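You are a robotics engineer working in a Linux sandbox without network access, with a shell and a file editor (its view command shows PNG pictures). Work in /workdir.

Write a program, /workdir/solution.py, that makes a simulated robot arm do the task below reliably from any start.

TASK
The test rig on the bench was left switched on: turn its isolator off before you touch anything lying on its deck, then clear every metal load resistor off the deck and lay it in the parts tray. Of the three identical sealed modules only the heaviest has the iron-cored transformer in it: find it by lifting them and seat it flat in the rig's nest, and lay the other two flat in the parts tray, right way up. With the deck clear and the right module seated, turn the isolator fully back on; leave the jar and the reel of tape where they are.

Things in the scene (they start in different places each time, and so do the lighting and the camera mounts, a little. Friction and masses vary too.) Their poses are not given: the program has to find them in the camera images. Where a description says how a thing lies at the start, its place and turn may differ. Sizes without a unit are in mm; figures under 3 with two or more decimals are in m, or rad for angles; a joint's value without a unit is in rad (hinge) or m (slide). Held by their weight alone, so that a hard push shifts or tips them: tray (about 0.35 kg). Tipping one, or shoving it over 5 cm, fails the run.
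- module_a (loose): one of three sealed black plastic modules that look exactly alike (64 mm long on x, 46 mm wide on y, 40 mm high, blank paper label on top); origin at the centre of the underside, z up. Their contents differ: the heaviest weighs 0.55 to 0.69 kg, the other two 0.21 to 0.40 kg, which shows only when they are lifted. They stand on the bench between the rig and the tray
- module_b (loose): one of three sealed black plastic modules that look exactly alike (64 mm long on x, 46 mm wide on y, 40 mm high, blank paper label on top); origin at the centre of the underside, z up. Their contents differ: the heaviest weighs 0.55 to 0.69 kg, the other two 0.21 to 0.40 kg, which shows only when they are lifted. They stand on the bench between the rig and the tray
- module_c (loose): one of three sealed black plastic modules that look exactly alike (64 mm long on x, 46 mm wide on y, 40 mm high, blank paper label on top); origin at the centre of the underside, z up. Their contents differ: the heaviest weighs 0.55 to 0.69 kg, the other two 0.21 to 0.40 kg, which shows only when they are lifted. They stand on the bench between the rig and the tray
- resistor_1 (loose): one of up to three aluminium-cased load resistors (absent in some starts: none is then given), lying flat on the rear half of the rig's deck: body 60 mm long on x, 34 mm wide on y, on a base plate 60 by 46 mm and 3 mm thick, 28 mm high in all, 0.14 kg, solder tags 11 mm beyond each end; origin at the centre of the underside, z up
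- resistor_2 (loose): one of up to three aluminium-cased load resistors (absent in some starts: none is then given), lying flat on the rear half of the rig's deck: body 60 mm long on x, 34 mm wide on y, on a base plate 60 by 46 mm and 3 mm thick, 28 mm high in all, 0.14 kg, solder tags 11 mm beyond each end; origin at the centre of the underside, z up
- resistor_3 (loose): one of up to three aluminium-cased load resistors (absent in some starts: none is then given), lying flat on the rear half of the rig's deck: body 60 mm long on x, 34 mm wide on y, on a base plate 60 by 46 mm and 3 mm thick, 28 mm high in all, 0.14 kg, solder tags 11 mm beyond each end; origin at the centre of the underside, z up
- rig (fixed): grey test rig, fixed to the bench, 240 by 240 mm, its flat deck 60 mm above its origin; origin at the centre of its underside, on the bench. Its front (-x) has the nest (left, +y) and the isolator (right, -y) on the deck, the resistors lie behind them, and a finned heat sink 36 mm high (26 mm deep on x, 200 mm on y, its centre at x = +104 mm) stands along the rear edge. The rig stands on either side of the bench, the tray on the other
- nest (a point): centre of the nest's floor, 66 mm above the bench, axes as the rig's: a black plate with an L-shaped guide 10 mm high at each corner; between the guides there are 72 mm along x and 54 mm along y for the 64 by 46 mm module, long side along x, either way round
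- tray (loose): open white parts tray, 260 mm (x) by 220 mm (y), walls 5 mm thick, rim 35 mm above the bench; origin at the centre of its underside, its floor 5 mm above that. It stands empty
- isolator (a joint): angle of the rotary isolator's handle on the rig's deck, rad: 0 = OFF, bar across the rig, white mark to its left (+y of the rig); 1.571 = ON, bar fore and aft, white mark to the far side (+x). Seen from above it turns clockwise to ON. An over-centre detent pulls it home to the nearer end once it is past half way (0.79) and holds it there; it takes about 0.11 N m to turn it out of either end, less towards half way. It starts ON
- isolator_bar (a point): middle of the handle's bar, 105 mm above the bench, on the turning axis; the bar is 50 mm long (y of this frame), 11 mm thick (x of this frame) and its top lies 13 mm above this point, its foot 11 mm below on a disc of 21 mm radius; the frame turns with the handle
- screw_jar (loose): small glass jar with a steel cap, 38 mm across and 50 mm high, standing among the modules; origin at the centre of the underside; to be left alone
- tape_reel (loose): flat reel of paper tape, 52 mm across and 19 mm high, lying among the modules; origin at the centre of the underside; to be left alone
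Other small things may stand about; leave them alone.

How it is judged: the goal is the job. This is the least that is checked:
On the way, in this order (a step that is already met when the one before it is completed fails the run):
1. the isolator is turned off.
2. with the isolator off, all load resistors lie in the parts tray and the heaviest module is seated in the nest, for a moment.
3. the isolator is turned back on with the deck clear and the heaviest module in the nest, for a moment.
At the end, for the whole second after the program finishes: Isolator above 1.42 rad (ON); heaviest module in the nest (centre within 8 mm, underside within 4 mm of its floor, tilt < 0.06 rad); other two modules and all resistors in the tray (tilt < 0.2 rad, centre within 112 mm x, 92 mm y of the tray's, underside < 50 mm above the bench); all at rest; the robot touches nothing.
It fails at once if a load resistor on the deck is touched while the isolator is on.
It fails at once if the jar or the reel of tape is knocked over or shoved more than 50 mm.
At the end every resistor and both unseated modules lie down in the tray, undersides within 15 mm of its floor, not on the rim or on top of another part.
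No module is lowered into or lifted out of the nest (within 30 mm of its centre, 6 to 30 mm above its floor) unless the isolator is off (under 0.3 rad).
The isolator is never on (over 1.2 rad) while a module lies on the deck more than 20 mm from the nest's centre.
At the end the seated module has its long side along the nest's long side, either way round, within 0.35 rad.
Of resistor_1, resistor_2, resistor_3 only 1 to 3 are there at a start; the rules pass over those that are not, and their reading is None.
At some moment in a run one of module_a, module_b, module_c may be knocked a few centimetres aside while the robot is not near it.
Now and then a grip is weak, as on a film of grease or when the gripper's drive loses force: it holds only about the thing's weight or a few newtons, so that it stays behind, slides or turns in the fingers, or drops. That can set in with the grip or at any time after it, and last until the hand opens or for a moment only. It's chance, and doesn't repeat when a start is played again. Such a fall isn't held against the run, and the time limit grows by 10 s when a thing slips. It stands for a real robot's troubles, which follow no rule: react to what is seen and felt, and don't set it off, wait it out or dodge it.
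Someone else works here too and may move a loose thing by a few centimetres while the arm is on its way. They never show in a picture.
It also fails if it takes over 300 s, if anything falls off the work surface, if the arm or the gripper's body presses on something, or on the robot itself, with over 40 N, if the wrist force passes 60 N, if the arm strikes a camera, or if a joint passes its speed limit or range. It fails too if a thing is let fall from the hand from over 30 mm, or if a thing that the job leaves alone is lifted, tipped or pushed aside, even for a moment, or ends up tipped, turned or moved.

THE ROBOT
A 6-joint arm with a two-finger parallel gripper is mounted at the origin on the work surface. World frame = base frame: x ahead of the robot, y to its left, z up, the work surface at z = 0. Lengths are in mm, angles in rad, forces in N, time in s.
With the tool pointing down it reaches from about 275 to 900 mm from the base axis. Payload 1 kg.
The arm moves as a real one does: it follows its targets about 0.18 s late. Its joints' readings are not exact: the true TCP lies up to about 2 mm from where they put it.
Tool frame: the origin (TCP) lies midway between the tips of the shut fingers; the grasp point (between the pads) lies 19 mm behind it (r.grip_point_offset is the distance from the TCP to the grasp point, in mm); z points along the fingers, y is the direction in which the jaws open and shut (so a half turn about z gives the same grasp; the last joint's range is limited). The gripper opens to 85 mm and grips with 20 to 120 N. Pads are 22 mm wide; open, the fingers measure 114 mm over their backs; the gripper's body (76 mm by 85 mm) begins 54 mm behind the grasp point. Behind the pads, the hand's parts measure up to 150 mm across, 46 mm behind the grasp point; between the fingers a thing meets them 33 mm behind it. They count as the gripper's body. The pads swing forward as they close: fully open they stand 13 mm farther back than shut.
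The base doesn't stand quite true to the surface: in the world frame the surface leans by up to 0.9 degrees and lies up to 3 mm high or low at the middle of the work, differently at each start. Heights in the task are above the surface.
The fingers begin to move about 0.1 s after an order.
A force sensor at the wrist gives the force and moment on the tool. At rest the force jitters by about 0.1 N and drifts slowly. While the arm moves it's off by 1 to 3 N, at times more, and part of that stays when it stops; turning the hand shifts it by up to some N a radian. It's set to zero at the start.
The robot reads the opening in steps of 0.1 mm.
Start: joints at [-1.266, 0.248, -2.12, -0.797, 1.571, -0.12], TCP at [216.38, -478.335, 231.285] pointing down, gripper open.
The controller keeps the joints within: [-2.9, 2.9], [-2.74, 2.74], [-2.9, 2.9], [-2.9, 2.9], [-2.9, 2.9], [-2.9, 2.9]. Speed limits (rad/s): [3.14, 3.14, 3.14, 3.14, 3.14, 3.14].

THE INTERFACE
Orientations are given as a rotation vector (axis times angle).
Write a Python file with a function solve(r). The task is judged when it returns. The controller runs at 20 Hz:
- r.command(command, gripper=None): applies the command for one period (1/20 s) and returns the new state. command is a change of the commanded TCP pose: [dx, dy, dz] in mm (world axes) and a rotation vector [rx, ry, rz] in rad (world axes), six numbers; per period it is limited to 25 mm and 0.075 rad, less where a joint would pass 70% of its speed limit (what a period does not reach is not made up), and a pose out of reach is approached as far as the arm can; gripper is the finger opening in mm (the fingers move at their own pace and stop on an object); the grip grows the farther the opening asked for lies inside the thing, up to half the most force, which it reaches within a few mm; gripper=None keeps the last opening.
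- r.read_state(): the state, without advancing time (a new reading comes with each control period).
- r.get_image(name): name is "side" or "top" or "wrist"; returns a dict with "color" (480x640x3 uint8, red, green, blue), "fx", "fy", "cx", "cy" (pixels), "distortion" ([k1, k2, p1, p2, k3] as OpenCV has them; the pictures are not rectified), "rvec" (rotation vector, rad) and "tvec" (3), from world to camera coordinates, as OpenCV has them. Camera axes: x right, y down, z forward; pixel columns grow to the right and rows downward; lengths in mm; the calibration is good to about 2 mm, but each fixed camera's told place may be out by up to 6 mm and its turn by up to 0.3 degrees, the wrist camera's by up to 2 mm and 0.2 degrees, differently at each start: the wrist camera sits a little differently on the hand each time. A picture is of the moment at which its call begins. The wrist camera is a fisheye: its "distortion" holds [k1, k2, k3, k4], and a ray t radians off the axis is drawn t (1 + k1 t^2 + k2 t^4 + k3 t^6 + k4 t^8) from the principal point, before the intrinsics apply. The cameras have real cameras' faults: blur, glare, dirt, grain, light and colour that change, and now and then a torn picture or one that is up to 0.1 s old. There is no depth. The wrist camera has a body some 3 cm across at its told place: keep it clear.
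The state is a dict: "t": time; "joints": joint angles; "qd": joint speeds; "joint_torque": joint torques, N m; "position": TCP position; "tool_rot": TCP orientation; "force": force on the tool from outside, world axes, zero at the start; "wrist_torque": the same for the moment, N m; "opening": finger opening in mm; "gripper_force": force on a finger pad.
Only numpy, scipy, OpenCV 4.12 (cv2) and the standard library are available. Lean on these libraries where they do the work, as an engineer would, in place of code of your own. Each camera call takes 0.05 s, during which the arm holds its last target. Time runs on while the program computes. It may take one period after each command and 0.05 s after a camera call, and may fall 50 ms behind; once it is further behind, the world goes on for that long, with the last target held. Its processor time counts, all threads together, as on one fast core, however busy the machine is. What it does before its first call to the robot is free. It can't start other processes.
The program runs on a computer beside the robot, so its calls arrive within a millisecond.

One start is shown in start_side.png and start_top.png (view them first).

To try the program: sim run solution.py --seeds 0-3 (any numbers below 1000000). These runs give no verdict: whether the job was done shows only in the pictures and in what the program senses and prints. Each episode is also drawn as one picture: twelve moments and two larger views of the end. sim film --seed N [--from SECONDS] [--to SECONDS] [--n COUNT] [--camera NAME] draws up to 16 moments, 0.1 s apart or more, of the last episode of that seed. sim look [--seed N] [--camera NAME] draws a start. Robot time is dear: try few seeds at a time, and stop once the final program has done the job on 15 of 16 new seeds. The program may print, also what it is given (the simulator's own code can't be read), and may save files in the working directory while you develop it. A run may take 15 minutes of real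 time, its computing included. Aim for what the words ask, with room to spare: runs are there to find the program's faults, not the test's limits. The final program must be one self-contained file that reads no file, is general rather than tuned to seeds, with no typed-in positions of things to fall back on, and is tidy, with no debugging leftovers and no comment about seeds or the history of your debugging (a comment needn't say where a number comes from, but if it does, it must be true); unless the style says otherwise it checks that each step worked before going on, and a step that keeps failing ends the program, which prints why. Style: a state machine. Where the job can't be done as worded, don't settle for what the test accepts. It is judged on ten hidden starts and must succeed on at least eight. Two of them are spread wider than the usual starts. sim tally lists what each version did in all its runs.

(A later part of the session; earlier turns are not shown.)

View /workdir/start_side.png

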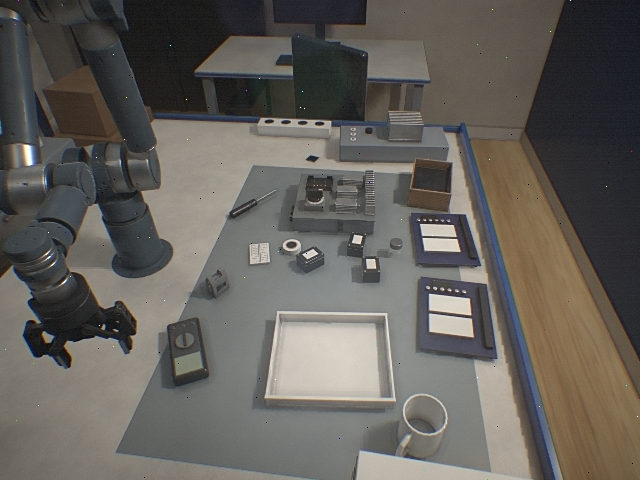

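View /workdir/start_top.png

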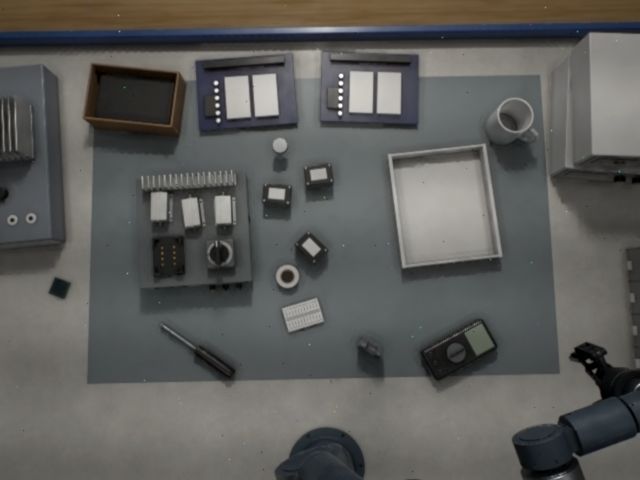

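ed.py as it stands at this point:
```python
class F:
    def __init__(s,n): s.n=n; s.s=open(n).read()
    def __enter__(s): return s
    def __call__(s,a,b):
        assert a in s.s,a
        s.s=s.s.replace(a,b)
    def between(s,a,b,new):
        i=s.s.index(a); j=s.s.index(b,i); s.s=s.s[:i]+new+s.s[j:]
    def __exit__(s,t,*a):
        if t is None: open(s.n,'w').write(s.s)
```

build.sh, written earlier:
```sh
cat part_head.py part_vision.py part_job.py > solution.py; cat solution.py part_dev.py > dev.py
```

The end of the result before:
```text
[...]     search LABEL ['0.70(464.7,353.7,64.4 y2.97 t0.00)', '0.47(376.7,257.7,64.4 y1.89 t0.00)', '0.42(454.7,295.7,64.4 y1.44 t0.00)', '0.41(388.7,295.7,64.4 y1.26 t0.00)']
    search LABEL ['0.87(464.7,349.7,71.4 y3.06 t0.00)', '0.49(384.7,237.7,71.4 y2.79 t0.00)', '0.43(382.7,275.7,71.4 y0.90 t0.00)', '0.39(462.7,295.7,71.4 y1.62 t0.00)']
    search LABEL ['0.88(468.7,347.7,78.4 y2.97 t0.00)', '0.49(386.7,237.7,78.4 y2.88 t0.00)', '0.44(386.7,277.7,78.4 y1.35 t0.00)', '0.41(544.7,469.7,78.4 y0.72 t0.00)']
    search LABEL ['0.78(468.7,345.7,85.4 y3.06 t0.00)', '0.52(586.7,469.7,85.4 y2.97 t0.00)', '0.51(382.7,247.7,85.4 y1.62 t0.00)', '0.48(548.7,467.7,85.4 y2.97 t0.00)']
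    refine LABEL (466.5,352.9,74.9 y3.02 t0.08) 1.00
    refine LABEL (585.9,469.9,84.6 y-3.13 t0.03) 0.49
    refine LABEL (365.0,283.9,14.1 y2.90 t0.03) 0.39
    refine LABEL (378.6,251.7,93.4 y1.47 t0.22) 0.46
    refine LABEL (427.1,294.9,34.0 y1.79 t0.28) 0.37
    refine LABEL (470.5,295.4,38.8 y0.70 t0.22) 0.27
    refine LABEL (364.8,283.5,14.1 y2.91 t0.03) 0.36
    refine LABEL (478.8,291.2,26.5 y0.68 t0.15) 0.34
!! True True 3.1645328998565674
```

```bash
cd /workdir; python3 - <<'E'
from ed import F
with F('part_job.py') as r:
    r("pose.tilt < 0.1 and abs(pose.p[2] - self.surface","pose.tilt < 0.13 and abs(pose.p[2] - self.surface")
    r('''        if self.lies_flat(part.pose):
            part.pose = Pose.flat(*part.pose.p, part.pose.yaw)
''','''        if free is ANY_WAY and self.lies_flat(part.pose):
            part.pose, _ = refine(part.kind.model, views, Pose.flat(*part.pose.p, part.pose.yaw), SLIDE_AND_RISE, 6)
''')
    r("z < TRAY_FLOOR + 9 and part.pose.tilt < 0.14","z < TRAY_FLOOR + 9 and part.pose.tilt < 0.13")
    r("part.pose.tilt < 0.09","part.pose.tilt < 0.13")
with F('part_dev.py') as r:
    r("""[f"{s:.2f}{_fmt(p)}" for s,p in f]); return f""","""[f"{s:.2f}{_fmt(p)}" for s,p in f if s>.45 or p is f[0][1]]); return f""")
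    r("; _print(f'handle {f[0]:.2f} c{f[1]:.1f}')","")
E
sh build.sh; time sim run dev.py --seeds 4,8,9,15
```

```text
seed 4: ran (125.53 s, 1.93 s of it while the program computed)
  peaks (forces smoothed over 0.04 s; joint_speed as a share of its limit): {'wrist_N': 10.3, 'joint_speed': 0.45}
  printed:
    done 124.1333
    tag 2527 wall [357. 147.] 84 res 3 weights [[4.01], [6.05], [2.42]]
seed 8: ran (114.54 s, 2.19 s of it while the program computed)
  peaks (forces smoothed over 0.04 s; joint_speed as a share of its limit): {'wrist_N': 10.01, 'joint_speed': 0.45}; upsets: ['tray was moved 16 mm at 2.0 s', 'module_c knocked at 17.2 s']
  printed:
    83.9 s: the module is not where it was
    done 113.1417
    tag 956 wall [318. 149.] 80 res 2 weights [[2.55], [6.02], [3.87]]
seed 9: ran (126.52 s, 2.67 s of it while the program computed)
  peaks (forces smoothed over 0.04 s; joint_speed as a share of its limit): {'wrist_N': 7.27, 'joint_speed': 0.45}; upsets: ['tray was moved 22 mm at 11.6 s', 'module_c knocked at 43.7 s']
  printed:
    30.2 s: the resistor left the fingers
    32.0 s: looking for the resistor
    92.8 s: the module is not where it was
    done 125.1167
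    tag 3233 wall [369. 156.] 88 res 2 weights [[5.74], [2.61], [4.08]]
seed 15: ran (100.97 s, 1.97 s of it while the program computed)
  peaks (forces smoothed over 0.04 s; joint_speed as a share of its limit): {'wrist_N': 12.16, 'joint_speed': 0.45}; upsets: ['module_c knocked at 37.6 s']
  printed:
    69.3 s: the module is not where it was
    done 99.5667
    tag 2913 wall [283. 136.] 74 res 1 weights [[3.88], [5.56], [2.49]]
seed 4 drawn, picture: /workdir/pics/film_14_4.png
seed 8 drawn, picture: /workdir/pics/film_14_8.png
seed 9 drawn, picture: /workdir/pics/film_14_9.png
seed 15 drawn, picture: /workdir/pics/film_14_15.png
4 run

real	9m23.240s
user	0m0.066s
sys	0m0.048s
```

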